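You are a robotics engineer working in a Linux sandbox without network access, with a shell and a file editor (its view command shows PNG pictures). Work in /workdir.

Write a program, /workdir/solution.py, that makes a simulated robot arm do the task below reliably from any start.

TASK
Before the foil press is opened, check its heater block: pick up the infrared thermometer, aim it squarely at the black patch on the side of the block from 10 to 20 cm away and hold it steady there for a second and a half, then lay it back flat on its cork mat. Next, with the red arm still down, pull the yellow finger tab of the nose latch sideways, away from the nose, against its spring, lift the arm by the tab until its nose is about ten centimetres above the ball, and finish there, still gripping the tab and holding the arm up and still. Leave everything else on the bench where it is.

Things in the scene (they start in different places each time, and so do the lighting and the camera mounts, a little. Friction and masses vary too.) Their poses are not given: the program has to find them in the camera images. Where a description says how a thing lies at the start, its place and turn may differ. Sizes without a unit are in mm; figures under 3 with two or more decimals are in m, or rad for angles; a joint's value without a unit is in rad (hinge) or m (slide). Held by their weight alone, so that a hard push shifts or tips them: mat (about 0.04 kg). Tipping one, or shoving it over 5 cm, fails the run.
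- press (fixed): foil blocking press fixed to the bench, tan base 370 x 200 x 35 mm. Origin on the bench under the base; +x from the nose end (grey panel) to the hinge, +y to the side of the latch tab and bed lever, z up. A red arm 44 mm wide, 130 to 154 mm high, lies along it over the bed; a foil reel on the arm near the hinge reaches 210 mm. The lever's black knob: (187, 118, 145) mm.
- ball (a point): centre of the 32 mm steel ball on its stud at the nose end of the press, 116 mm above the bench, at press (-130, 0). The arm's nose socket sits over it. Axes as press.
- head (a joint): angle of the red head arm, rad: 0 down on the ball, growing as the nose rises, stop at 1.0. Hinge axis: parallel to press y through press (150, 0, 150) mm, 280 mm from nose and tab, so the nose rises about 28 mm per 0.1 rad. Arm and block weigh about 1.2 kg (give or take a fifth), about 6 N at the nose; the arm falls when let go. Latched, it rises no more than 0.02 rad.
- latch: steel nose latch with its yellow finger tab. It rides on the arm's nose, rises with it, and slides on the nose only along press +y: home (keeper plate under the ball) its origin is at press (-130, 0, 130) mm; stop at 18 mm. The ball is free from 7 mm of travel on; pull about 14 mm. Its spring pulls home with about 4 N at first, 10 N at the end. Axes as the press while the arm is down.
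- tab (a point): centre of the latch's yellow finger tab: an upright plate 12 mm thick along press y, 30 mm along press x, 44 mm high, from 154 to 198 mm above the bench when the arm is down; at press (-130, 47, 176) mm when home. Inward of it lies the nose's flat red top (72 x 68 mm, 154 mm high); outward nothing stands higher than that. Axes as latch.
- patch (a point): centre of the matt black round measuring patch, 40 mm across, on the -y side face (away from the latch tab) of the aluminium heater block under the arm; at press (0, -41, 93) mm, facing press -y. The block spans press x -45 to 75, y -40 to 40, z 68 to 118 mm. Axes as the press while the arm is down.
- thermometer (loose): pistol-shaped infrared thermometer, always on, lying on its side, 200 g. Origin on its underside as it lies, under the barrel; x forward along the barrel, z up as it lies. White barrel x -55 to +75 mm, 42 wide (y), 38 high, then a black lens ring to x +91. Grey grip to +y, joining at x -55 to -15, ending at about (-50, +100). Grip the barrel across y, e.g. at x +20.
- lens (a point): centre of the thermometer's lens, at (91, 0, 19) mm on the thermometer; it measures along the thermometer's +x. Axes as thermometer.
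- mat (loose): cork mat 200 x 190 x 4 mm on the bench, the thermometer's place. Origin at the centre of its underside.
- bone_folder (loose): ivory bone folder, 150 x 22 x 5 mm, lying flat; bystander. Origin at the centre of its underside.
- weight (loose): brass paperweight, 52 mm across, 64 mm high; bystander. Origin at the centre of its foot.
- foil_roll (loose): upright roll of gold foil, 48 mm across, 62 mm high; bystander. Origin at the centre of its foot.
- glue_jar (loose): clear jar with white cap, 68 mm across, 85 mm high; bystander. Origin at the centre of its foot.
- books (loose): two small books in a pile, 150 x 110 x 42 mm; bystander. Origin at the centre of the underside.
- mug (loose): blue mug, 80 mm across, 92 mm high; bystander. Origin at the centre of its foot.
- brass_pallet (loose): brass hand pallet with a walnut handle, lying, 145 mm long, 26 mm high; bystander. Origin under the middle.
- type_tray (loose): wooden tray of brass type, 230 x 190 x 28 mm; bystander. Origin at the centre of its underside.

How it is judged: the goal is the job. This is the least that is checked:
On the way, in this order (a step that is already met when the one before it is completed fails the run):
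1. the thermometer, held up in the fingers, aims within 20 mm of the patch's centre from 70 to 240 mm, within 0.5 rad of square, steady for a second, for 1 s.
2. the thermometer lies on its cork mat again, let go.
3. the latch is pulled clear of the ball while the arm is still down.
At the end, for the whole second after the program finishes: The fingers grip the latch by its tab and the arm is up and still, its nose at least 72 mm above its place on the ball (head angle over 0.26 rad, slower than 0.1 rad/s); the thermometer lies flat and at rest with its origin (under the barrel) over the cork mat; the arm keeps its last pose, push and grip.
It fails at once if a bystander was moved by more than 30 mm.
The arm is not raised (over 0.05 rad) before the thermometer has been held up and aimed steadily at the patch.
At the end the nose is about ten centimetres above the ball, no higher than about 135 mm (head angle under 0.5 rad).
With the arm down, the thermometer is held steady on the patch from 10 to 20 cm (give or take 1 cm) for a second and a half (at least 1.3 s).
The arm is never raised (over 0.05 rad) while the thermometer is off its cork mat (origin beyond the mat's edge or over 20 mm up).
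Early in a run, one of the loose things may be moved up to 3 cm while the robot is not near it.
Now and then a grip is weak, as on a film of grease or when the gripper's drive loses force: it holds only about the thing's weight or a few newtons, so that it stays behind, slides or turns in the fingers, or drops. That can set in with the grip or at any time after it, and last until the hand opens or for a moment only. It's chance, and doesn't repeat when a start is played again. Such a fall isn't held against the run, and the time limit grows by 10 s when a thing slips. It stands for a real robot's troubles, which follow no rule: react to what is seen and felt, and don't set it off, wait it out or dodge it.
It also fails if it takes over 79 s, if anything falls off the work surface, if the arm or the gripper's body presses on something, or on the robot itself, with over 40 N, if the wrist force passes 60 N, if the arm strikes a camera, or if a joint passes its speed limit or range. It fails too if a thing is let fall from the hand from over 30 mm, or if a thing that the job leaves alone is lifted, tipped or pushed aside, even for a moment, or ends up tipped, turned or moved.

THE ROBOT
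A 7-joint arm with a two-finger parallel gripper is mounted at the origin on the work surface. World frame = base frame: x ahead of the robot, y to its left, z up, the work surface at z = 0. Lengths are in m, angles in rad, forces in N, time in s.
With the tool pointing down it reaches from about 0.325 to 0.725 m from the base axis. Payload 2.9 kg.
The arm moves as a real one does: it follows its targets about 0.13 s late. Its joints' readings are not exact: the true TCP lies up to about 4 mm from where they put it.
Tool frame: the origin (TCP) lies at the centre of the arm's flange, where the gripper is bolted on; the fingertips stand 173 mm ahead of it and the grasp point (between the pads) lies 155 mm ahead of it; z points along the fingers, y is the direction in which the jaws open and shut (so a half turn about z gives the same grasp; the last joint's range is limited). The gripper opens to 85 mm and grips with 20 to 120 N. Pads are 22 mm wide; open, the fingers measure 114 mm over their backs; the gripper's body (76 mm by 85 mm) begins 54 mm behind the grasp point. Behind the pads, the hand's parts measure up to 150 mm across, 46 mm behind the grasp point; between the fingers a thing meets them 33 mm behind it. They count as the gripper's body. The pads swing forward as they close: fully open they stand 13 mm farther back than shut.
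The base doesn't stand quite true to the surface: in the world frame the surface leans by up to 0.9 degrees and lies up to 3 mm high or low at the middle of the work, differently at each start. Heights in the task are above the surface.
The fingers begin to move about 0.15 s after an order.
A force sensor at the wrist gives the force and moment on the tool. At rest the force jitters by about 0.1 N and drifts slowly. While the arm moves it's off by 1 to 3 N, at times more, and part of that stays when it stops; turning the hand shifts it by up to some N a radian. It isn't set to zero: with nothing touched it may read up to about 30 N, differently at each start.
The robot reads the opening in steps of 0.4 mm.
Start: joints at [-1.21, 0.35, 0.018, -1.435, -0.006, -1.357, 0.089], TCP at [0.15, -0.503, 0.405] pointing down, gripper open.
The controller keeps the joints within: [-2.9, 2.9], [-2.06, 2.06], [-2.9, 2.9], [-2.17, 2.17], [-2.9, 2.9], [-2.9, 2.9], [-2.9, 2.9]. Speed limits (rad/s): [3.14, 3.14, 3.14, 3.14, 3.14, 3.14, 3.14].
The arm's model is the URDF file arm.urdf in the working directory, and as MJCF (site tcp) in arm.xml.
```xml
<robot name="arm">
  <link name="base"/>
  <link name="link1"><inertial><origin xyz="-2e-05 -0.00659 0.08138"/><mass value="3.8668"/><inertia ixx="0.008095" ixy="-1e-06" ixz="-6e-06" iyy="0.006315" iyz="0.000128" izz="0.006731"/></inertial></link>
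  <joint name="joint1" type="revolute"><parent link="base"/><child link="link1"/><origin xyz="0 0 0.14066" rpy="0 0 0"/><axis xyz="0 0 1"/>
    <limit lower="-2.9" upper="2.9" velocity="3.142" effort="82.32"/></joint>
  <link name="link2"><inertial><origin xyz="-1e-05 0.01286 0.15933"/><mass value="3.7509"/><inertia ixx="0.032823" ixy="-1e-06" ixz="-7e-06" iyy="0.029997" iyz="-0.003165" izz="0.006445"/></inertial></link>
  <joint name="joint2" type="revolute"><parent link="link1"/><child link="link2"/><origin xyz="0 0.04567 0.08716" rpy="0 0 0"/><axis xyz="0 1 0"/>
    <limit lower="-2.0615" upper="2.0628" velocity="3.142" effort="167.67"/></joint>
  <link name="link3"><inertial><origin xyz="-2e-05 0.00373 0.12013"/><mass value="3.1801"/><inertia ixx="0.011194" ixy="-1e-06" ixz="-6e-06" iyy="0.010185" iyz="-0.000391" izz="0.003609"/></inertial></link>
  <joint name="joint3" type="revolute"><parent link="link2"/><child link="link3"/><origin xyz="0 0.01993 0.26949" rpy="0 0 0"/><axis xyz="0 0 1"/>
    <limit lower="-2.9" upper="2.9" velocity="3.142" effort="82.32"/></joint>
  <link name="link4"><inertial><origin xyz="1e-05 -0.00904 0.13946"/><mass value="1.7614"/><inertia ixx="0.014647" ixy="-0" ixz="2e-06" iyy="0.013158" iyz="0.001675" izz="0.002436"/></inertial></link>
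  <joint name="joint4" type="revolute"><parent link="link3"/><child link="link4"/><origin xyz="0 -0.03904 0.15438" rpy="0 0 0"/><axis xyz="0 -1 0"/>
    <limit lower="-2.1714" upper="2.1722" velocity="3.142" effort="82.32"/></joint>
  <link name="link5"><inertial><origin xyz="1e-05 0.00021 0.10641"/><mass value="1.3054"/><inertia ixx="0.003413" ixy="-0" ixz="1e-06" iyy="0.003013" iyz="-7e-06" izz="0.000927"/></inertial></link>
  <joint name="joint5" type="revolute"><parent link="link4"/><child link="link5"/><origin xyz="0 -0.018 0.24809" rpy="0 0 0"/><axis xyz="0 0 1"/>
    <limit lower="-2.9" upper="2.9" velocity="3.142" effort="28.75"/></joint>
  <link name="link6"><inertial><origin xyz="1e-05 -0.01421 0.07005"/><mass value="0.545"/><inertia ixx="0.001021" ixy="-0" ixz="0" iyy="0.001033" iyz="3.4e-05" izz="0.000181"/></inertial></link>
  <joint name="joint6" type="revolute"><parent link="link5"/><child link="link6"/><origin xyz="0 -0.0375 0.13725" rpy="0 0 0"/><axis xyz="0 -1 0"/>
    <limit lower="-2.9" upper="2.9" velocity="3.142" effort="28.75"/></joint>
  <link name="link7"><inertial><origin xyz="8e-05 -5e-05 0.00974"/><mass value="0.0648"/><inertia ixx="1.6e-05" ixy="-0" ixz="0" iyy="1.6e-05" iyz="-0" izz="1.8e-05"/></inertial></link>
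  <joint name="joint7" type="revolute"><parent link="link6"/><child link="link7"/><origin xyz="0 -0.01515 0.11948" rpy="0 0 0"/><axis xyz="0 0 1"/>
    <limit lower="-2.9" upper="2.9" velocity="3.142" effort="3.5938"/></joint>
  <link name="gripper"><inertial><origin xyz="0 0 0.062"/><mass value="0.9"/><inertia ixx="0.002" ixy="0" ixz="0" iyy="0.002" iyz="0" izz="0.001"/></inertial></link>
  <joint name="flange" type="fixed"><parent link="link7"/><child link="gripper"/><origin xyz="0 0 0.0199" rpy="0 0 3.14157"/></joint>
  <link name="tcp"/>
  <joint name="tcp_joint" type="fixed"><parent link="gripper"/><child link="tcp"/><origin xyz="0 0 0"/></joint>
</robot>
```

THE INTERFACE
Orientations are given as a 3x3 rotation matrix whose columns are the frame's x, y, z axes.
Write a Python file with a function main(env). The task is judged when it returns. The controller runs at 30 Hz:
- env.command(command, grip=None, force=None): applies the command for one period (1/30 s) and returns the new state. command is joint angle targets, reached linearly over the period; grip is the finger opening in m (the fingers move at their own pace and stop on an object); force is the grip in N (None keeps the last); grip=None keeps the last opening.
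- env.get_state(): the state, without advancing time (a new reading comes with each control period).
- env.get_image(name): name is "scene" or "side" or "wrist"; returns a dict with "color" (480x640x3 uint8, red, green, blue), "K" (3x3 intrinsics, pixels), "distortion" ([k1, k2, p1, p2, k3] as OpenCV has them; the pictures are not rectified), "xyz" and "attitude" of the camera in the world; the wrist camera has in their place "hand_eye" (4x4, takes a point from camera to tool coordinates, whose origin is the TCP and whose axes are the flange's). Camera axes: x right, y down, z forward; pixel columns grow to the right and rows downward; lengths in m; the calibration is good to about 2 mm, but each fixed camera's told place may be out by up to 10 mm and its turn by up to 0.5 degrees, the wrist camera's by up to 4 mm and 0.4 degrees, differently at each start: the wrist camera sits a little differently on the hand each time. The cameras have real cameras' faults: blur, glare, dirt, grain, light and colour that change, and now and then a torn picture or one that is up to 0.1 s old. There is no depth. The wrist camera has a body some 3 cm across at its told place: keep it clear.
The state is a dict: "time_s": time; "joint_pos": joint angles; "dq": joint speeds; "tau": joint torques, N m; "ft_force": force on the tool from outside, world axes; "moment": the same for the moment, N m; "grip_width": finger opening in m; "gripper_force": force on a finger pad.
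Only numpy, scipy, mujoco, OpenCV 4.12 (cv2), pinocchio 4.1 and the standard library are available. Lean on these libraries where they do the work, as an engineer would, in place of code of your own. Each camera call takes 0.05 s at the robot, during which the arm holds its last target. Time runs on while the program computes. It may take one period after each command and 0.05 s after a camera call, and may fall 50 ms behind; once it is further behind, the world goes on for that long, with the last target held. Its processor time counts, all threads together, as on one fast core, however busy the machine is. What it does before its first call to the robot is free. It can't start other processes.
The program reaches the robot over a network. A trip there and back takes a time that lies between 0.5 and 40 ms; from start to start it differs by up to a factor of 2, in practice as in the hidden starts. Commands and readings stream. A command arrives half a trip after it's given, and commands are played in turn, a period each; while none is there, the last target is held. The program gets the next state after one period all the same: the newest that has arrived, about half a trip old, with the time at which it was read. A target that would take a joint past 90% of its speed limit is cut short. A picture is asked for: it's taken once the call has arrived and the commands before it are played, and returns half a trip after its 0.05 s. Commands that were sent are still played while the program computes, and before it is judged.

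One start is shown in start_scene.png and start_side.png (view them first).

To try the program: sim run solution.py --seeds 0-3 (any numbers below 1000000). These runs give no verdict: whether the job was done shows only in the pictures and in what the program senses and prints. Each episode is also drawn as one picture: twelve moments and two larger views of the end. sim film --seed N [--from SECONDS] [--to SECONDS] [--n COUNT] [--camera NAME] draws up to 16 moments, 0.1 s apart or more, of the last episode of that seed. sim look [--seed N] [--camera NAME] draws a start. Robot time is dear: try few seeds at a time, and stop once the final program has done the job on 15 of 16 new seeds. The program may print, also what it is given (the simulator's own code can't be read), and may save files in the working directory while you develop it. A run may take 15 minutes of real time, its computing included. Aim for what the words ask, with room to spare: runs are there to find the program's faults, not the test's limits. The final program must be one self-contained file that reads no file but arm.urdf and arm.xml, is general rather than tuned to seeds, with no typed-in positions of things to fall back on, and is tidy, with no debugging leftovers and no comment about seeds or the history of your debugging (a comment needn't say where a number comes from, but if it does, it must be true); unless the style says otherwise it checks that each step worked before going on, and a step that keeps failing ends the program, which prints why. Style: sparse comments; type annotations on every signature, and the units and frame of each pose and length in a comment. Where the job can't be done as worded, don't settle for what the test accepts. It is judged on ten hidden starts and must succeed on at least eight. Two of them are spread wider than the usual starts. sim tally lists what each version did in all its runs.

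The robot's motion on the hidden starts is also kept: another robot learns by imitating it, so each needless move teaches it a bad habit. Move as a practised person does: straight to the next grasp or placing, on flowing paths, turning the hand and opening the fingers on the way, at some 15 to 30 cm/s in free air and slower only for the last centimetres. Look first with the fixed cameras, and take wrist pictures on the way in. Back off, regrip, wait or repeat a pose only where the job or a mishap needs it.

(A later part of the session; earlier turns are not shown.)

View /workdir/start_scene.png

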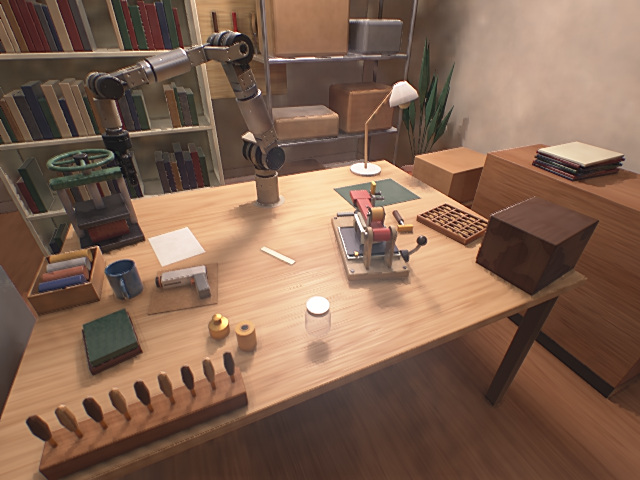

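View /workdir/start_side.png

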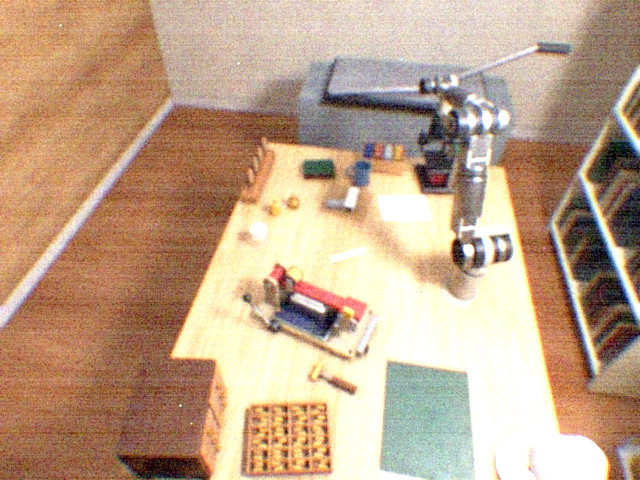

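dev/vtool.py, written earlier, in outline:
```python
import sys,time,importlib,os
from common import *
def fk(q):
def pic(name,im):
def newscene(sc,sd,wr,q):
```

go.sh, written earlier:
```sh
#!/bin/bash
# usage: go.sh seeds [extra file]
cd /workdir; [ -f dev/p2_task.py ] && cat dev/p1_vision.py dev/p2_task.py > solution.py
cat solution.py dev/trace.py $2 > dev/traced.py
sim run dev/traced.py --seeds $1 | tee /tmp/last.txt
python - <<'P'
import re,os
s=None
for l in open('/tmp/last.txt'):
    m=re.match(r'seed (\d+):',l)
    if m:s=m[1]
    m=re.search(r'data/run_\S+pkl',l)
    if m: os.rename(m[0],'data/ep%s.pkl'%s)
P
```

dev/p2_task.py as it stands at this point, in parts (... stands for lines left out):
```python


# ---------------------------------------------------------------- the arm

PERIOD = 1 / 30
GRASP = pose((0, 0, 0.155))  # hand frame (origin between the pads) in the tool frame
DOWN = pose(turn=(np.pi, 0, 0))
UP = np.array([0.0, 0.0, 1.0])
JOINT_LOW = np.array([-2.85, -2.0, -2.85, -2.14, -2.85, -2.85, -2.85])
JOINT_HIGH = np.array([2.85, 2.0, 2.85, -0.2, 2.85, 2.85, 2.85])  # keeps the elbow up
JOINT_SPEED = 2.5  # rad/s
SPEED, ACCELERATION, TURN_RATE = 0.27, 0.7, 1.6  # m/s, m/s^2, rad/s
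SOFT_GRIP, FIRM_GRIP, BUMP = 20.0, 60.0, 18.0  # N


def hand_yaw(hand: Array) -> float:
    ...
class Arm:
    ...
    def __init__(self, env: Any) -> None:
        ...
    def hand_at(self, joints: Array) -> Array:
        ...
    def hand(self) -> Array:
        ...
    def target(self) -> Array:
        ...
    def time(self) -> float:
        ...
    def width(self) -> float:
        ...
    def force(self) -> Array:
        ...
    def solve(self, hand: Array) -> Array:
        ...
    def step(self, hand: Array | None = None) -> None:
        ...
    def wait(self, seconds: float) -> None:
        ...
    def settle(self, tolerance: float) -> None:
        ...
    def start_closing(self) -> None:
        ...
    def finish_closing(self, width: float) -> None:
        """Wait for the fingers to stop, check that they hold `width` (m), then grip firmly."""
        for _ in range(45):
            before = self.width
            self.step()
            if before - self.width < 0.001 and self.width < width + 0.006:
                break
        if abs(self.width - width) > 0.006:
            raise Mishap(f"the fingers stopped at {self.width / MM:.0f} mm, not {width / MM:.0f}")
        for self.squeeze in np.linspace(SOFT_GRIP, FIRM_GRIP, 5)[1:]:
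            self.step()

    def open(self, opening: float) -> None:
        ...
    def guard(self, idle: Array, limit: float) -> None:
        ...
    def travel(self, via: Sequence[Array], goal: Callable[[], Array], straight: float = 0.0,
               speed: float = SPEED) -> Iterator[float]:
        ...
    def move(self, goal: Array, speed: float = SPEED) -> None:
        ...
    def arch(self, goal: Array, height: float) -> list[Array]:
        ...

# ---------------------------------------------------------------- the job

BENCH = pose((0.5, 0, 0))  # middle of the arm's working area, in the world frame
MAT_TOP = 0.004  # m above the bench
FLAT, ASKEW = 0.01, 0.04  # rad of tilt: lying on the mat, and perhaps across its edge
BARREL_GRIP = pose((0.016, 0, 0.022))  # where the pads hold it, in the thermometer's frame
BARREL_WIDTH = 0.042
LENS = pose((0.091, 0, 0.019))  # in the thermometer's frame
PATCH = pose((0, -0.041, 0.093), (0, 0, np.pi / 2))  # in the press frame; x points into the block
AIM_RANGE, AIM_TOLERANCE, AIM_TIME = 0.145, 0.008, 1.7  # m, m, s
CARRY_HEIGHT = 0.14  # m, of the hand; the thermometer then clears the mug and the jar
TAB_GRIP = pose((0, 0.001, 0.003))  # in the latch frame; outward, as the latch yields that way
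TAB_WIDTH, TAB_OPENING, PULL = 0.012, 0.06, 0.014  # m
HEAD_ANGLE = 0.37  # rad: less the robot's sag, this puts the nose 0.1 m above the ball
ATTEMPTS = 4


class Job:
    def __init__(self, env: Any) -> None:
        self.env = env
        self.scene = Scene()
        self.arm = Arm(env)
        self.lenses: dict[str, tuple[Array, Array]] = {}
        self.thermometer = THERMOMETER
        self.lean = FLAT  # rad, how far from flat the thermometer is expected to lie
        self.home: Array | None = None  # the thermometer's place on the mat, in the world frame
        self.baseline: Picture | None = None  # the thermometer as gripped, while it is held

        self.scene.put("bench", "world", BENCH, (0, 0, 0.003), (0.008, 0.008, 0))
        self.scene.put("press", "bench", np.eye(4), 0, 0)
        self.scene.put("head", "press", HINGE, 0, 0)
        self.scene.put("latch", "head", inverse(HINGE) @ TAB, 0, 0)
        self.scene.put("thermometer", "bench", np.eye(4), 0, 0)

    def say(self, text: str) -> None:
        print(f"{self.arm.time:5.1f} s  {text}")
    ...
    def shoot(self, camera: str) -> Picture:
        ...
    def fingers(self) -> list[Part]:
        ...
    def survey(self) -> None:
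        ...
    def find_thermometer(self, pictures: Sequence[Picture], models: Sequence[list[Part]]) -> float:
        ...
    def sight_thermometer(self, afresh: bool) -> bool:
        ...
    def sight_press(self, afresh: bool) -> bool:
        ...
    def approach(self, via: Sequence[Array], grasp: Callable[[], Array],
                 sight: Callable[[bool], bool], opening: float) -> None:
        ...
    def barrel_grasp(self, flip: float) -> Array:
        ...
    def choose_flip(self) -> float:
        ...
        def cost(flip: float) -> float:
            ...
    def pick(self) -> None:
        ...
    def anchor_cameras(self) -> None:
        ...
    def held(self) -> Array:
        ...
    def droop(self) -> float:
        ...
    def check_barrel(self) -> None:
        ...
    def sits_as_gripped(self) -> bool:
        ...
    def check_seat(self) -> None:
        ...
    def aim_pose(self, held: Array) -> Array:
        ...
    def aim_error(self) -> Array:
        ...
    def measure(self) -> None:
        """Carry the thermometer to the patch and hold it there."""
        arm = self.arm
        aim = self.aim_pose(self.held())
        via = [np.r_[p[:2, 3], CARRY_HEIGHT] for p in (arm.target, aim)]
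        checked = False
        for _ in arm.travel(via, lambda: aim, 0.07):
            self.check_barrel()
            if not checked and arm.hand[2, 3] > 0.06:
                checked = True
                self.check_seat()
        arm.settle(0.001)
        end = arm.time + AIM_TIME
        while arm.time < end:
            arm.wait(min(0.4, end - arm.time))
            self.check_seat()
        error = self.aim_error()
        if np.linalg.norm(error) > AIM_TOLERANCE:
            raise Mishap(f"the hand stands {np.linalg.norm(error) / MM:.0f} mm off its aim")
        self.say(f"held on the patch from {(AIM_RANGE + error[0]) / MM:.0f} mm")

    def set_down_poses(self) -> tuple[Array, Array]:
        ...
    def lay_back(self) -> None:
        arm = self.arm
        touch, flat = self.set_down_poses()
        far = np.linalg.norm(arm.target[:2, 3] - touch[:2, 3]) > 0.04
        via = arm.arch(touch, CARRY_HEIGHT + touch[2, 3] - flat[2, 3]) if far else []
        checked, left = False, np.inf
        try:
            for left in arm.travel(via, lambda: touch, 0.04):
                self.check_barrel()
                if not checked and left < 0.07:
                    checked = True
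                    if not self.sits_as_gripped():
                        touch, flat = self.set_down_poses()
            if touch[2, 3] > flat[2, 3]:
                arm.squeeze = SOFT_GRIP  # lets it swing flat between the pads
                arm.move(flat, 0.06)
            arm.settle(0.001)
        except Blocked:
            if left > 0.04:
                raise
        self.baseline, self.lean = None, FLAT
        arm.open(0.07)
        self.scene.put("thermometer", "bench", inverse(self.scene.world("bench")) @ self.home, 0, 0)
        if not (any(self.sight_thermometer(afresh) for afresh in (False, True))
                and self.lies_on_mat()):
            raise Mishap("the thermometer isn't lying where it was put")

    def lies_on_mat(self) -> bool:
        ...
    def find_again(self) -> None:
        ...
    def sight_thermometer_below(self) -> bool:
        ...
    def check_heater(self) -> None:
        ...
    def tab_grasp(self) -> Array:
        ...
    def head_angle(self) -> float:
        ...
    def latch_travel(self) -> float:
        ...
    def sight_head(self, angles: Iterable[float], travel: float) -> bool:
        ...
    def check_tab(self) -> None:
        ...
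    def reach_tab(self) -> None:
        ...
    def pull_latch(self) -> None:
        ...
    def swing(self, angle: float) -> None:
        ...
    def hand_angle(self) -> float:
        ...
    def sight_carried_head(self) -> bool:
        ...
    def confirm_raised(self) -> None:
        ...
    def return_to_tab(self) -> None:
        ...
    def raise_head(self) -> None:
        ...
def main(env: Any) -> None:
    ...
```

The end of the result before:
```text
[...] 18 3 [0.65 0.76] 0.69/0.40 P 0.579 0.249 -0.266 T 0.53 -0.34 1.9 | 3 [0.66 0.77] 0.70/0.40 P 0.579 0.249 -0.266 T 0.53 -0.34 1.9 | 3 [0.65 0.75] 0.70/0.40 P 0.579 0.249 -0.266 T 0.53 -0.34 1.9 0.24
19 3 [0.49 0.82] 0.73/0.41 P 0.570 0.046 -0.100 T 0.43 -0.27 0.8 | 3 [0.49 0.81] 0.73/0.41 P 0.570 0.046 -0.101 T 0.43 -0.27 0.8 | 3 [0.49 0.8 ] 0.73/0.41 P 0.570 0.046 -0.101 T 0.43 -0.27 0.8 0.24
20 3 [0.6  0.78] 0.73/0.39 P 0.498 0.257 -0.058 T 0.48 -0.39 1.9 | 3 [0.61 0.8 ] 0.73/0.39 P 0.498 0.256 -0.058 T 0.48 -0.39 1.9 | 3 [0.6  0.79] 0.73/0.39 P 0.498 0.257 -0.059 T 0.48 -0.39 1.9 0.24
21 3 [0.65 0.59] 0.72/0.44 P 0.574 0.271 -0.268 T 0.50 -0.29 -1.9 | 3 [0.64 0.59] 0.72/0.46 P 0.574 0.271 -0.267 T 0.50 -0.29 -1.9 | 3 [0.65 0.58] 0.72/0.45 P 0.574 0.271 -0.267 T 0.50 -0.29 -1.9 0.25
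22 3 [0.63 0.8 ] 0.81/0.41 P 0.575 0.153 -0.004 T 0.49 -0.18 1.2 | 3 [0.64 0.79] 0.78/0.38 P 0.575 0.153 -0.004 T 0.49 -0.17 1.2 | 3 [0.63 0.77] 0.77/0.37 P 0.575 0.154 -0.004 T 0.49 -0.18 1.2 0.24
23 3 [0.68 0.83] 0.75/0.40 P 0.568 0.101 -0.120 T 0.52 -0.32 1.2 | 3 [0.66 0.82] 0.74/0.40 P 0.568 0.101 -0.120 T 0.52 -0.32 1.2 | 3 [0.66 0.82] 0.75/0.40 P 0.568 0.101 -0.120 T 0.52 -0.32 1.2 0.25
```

```bash
cd /workdir/dev && export OMP_NUM_THREADS=1 OPENBLAS_NUM_THREADS=1; cat > kin.py <<'P'
import os;os.environ['MOD']='solution'
from vtool import *
os.chdir('/workdir')
Q0=np.array([-1.21,0.35,0.018,-1.435,-0.006,-1.357,0.089])
class E:
    def __init__(s):s.q=Q0.copy();s.t=0;s.Q=[]
    def get_state(s):return dict(joint_pos=s.q.copy(),time_s=s.t,grip_width=.042,ft_force=np.zeros(3))
    def command(s,q,grip=None,force=None):s.q=np.array(q);s.t+=1/30;s.Q.append(s.q);return s.get_state()
rng=np.random.default_rng(0);bad=0;N=150
for n in range(N):
    e=E();j=Job(e);a=j.arm;S=j.scene;errs=[]
    st=a.step
    def step(h=None):
        st(h)
        if h is not None:errs.append(np.linalg.norm(a.target[:3,3]-h[:3,3])+.1*np.linalg.norm(pin.log3(a.target[:3,:3].T@h[:3,:3])))
    a.step=step
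    while 1:
        T=np.r_[rng.uniform(.33,.68),rng.uniform(-.5,-.12)]
        if .36<np.hypot(*T)<.75:break
    ty=rng.uniform(-np.pi,np.pi);P=np.r_[rng.uniform(.46,.64),rng.uniform(0,.32)];py=rng.uniform(-.5,.35)
    S.put('press','bench',pose((P[0]-.5,P[1],0),py*UP),0,0);S.put('thermometer','bench',pose((T[0]-.5,T[1],.004),ty*UP),0,0)
    f=j.choose_flip();g=j.barrel_grasp(f);seg=[]
    def go(via,goal,s):
        errs.clear()
        for _ in a.travel(via,lambda:goal,s):pass
        seg.append((max(errs)*1e3,errs[-1]*1e3))
    go(a.arch(g,.19),g,.05);held=inverse(g)@S.world('thermometer');aim=j.aim_pose(held)
    go([np.r_[p[:2,3],CARRY_HEIGHT] for p in (a.target,aim)],aim,.07);go(a.arch(g,CARRY_HEIGHT),g,.04)
    tg=j.tab_grasp();go(a.arch(tg,tg[2,3]+.14),tg,.05)
    errs.clear();j.swing(HEAD_ANGLE);seg.append((max(errs)*1e3,errs[-1]*1e3))
    Q=np.array(e.Q);v=abs(np.diff(Q,axis=0)).max(0)*30;seg=np.array(seg)
    if seg.max()>1.5:
        bad+=1;print(n,'T',T.round(2),'r%.2f'%np.hypot(*T),'%.1f'%ty,'P',P.round(2),'%.2f'%py,'rtab %.3f raim %.3f'%(np.hypot(*tg[:2,3]),np.hypot(*aim[:2,3])),'f%.0f'%f,seg[:,0].round(0),seg[:,1].round(0),'q4min %.2f q7 %.2f v %.1f'%(Q[:,3].min(),abs(Q[:,6]).max(),v.max()))
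print(bad,N)
P
python kin.py
```

```bash
cd /workdir/dev && export OMP_NUM_THREADS=1 OPENBLAS_NUM_THREADS=1; cat > plan.py <<'P'
import os;os.environ['MOD']='solution'
from vtool import *
os.chdir('/workdir')
class E:
    def __init__(s,d,k):s.d=d;s.k=k;s.n=0
    def get_state(s):return s.d['state']
    def get_image(s,n):s.n+=1;return s.d[n][s.k%len(s.d[n])]
o=[]
for s in range(24):
    d=load(s);j=Job(E(d,0));j.survey();S=j.scene
    im=d['scene'][0];rgb=cv2.undistort(im['color'],im['K'],im['distortion']);cam=S.world('scene')
    p=Picture('scene',None,im['K']);held=inverse(j.barrel_grasp(np.pi))@S.world('thermometer');A=j.aim_pose(held)@held;A[2,3]=0
    for part in THERMOMETER[:3]:
        c=part.corners.copy();c[:,2]=0
        px=p.project(carry(inverse(cam)@A,c));cv2.polylines(rgb,[cv2.convexHull(px.astype(np.int32))],True,(0,255,0),1)
    o.append(cv2.resize(rgb,(480,360),interpolation=cv2.INTER_AREA))
save('/tmp/a.png',tile(o[:12],4));save('/tmp/b.png',tile(o[12:],4))
P
python plan.py
```

```text
17 T [ 0.34 -0.22] r0.41 0.7 P [0.47 0.23] -0.49 rtab 0.500 raim 0.343 f3 [ 0. 22.  0.  0.  0.] [ 0. 19.  0.  0.  0.] q4min -2.14 q7 2.18 v 2.0
31 T [ 0.33 -0.21] r0.39 3.0 P [0.57 0.1 ] -0.34 rtab 0.498 raim 0.500 f3 [10.  0.  7.  0.  0.] [8. 0. 6. 0. 0.] q4min -2.14 q7 1.71 v 1.7
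80 T [ 0.36 -0.17] r0.40 2.8 P [0.51 0.  ] -0.09 rtab 0.387 raim 0.547 f3 [7. 0. 5. 0. 0.] [5. 0. 4. 0. 0.] q4min -2.14 q7 1.25 v 1.5
119 T [ 0.34 -0.12] r0.36 2.0 P [0.48 0.27] -0.28 rtab 0.512 raim 0.411 f3 [34.  2. 27.  2.  0.] [24.  0. 23.  0.  0.] q4min -2.14 q7 2.01 v 2.1
135 T [ 0.35 -0.19] r0.40 2.6 P [0.6  0.16] 0.22 rtab 0.491 raim 0.659 f3 [7. 0. 1. 0. 0.] [5. 0. 1. 0. 0.] q4min -2.14 q7 1.29 v 1.6
5 150
```

View /tmp/a.png

View /tmp/b.png

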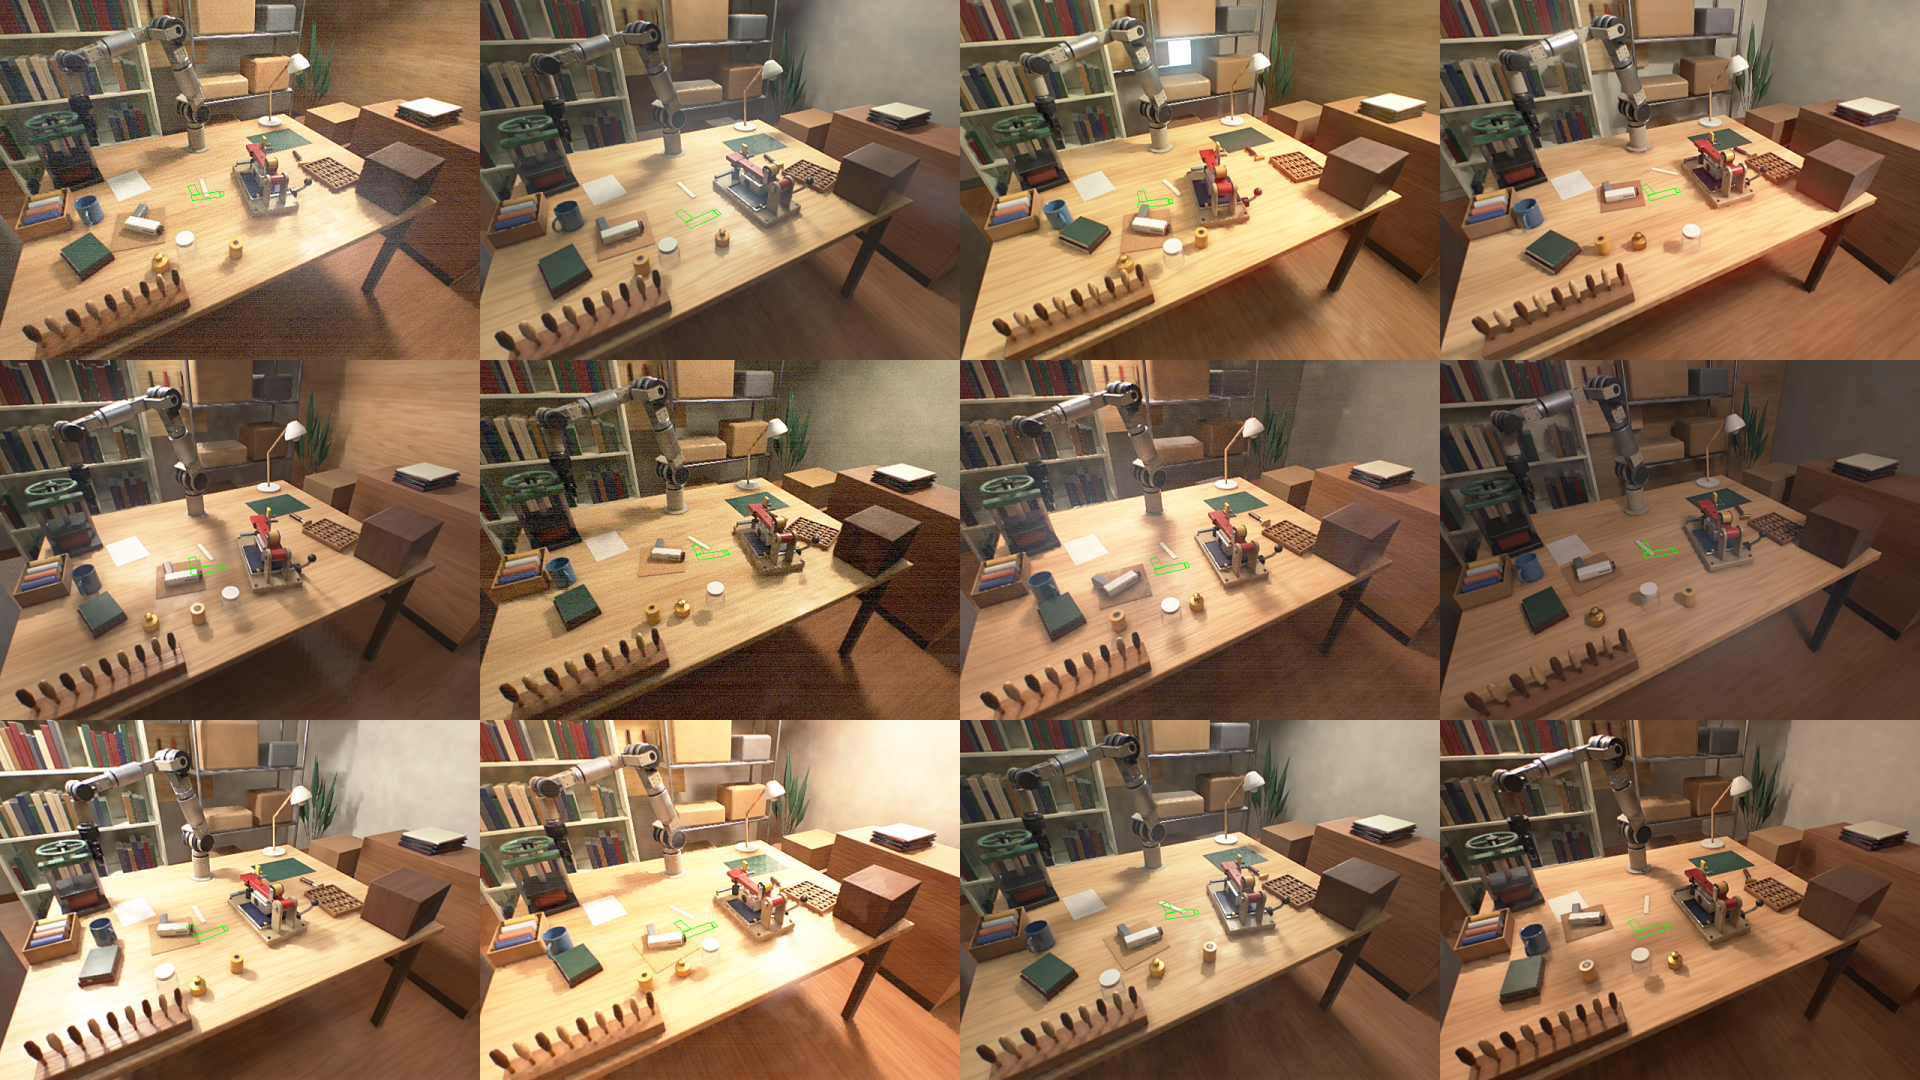

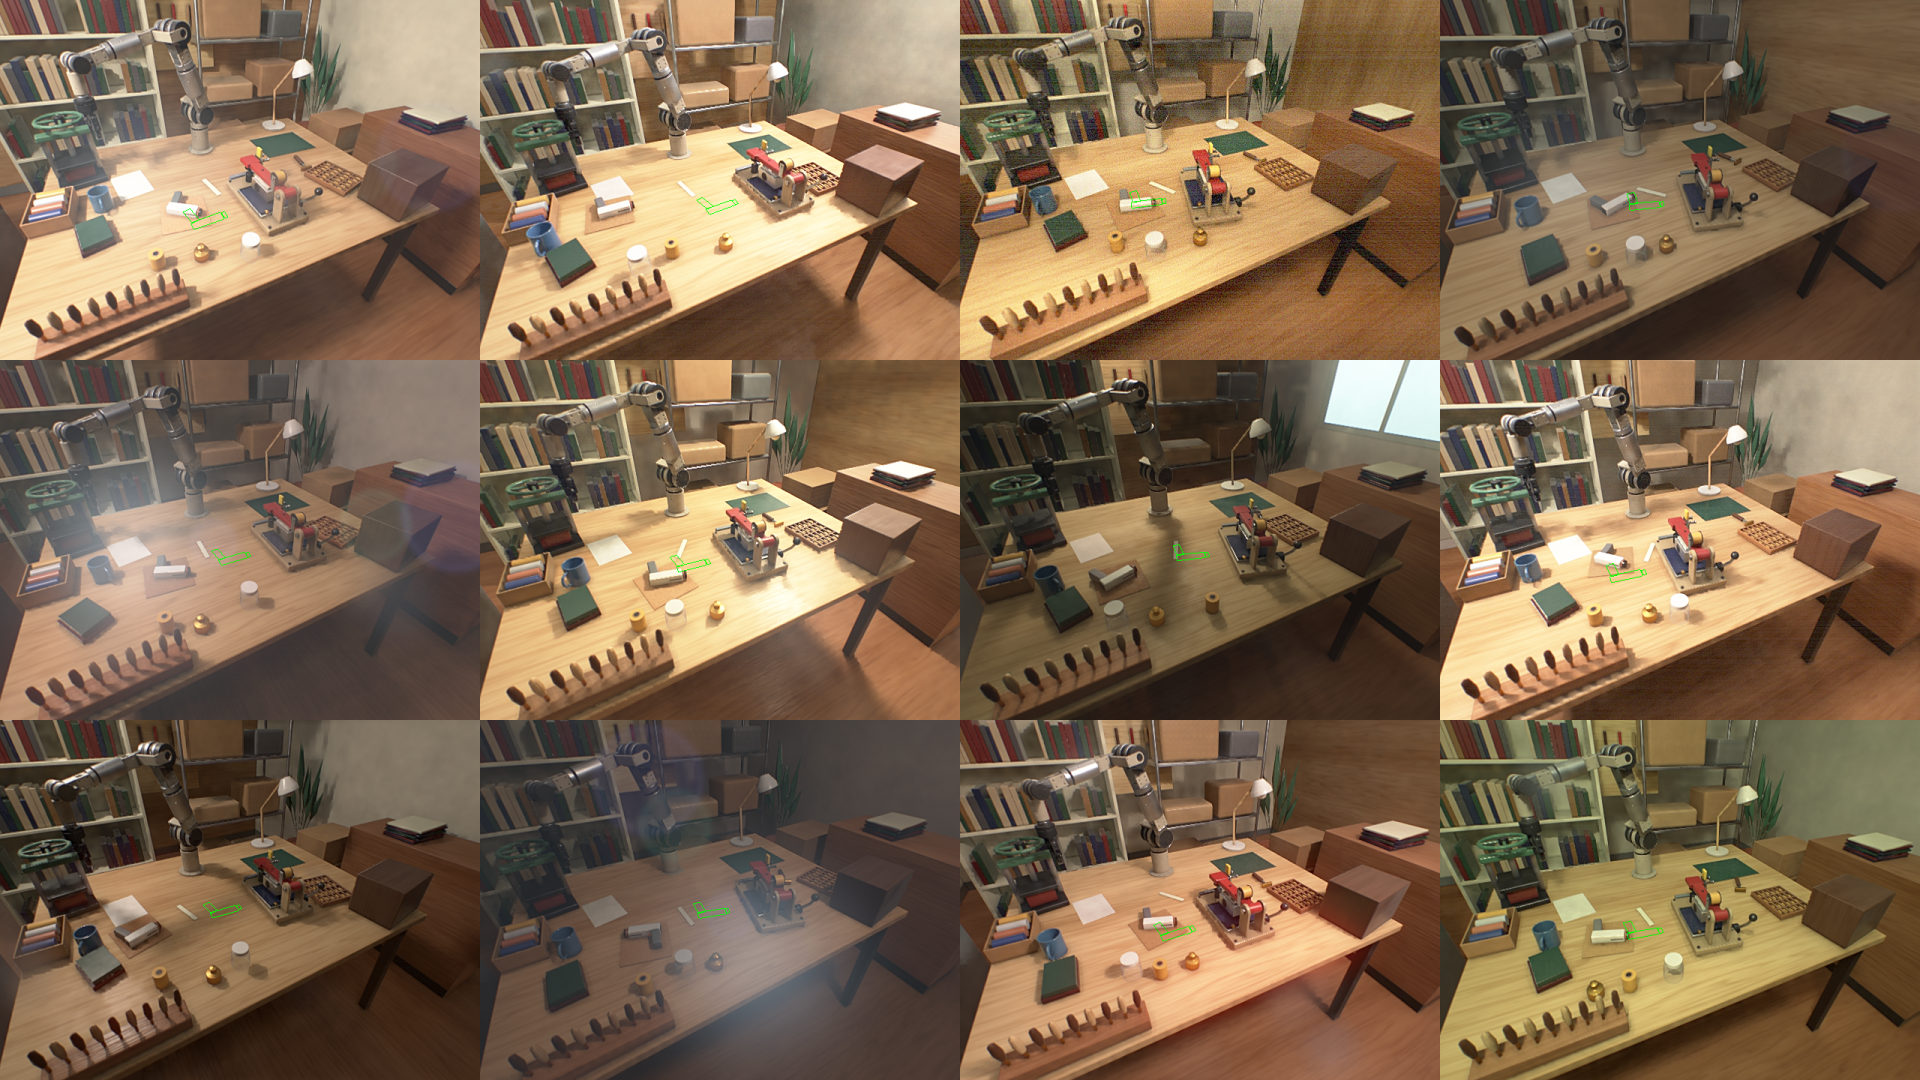

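```bash
cd /workdir/dev && python - <<'P'
b=open('p2_task.py').read()
def r(x,y):
    global b
    assert b.count(x)==1,x
    b=b.replace(x,y)
r("PERIOD = 1 / 30\n","PERIOD = 1 / 30  # s\n")
r("DOWN = pose(turn=(np.pi, 0, 0))\n","DOWN = pose(turn=(np.pi, 0, 0))  # a hand pointing down, in any frame with z up\n")
r("-2.85, -2.85, -2.85])\n","-2.85, -2.85, -2.85])  # rad\n")
r("2.85, 2.85, 2.85])  # keeps the elbow up","2.85, 2.85, 2.85])  # rad; keeps the elbow up")
r('''        for self.squeeze in np.linspace(SOFT_GRIP, FIRM_GRIP, 5)[1:]:
            self.step()''','''        for squeeze in np.linspace(SOFT_GRIP, FIRM_GRIP, 5)[1:]:
            self.squeeze = float(squeeze)
            self.step()''')
r("BARREL_WIDTH = 0.042\n","BARREL_WIDTH = 0.042  # m\n")
r("CARRY_HEIGHT = 0.14  # m, of the hand; the thermometer then clears the mug and the jar\n","")
r('''ATTEMPTS = 4


class Job:
''','''ATTEMPTS = 4


def carry_height(start: Array, end: Array) -> float:
    """Height (m, world) at which to take the thermometer between two hand poses (world).

    A short way is level with the patch; a long one clears the mug and the jar.
    """
    sweep = np.linalg.norm(end[:2, 3] - start[:2, 3]) + 0.1 * abs(hand_yaw(end) - hand_yaw(start))
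    return float(np.interp(sweep, (0.1, 0.25), (0.096, 0.14)))


class Job:
    """The steps of the job. Each checks its own result and raises Mishap if it went wrong."""

''')
r("via = [np.r_[p[:2, 3], CARRY_HEIGHT] for p in (arm.target, aim)]","via = [np.r_[p[:2, 3], carry_height(arm.target, aim)] for p in (arm.target, aim)]")
r('''        via = arm.arch(touch, CARRY_HEIGHT + touch[2, 3] - flat[2, 3]) if far else []
''','''        height = carry_height(arm.target, touch) + touch[2, 3] - flat[2, 3]
        via = arm.arch(touch, height) if far else []
''')
r('''        self.scene.put("press", "bench", np.eye(4), 0, 0)
        self.scene.put("head"''','''        for name in ("press", "thermometer"):  # placed by the survey
            self.scene.put(name, "bench", np.eye(4), 0, 0)
        self.scene.put("head"''')
r('''        self.scene.put("thermometer", "bench", np.eye(4), 0, 0)

    def say''','''
    def say''')
open('p2_task.py','w').write(b)
P
cat > /tmp/f.py <<'P'

_pk=Job.pick;_done=[]
def pk(self):
    _pk(self)
    if _done:return
    _done.append(1);a=self.arm;h=a.target;sg=np.sign(self.held()[0,0])*SIGN
    a.open(.056);a.wait(.2);a.move(h@pose((0,0,-.003)),.05)
    for s in ease(np.arange(1,21)/20):a.step(h@pose((0,0,-.003),(0,sg*ANG*s,0)))
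    a.wait(.2);a.start_closing();a.finish_closing(BARREL_WIDTH)
    for s in ease(np.arange(1,25)/24):a.step(pose((0,0,.04*s))@h@pose((0,0,-.003),(0,sg*ANG*(1-s),0)))
    print('   [inject turn at %.1f]'%a.time)
Job.pick=pk
_sd=Job.set_down_poses
def sd(self):
    r=_sd(self);print('   [droop %.3f touch dz %.1f]'%(self.droop(),(r[0][2,3]-r[1][2,3])*1e3));return r
Job.set_down_poses=sd
P
(echo; echo "SIGN=-1;ANG=.4"; cat /tmp/f.py) > turn.py; cd ..; dev/go.sh 4 dev/turn.py
```

```text
seed 4: ran (24.95 s, 0.46 s of it while the program computed)
  peaks (forces smoothed over 0.04 s; joint_speed as a share of its limit): {'wrist_N': 21.57, 'joint_speed': 0.3}
  printed:
       [inject turn at 7.2]
      7.3 s  the thermometer has shifted in the fingers
       [droop 0.392 touch dz 24.8]
     14.4 s  held on the patch from 145 mm
       [droop -0.000 touch dz 0.0]
     16.5 s  the thermometer is back on its mat
     21.4 s  latch pulled 13.8 mm
     23.5 s  holding the arm at 0.352 rad, its nose 96 mm above the ball
    data/run_1799222676_17980.pkl
seed 4 drawn, picture: /workdir/pics/film_45_4.png
1 run
```

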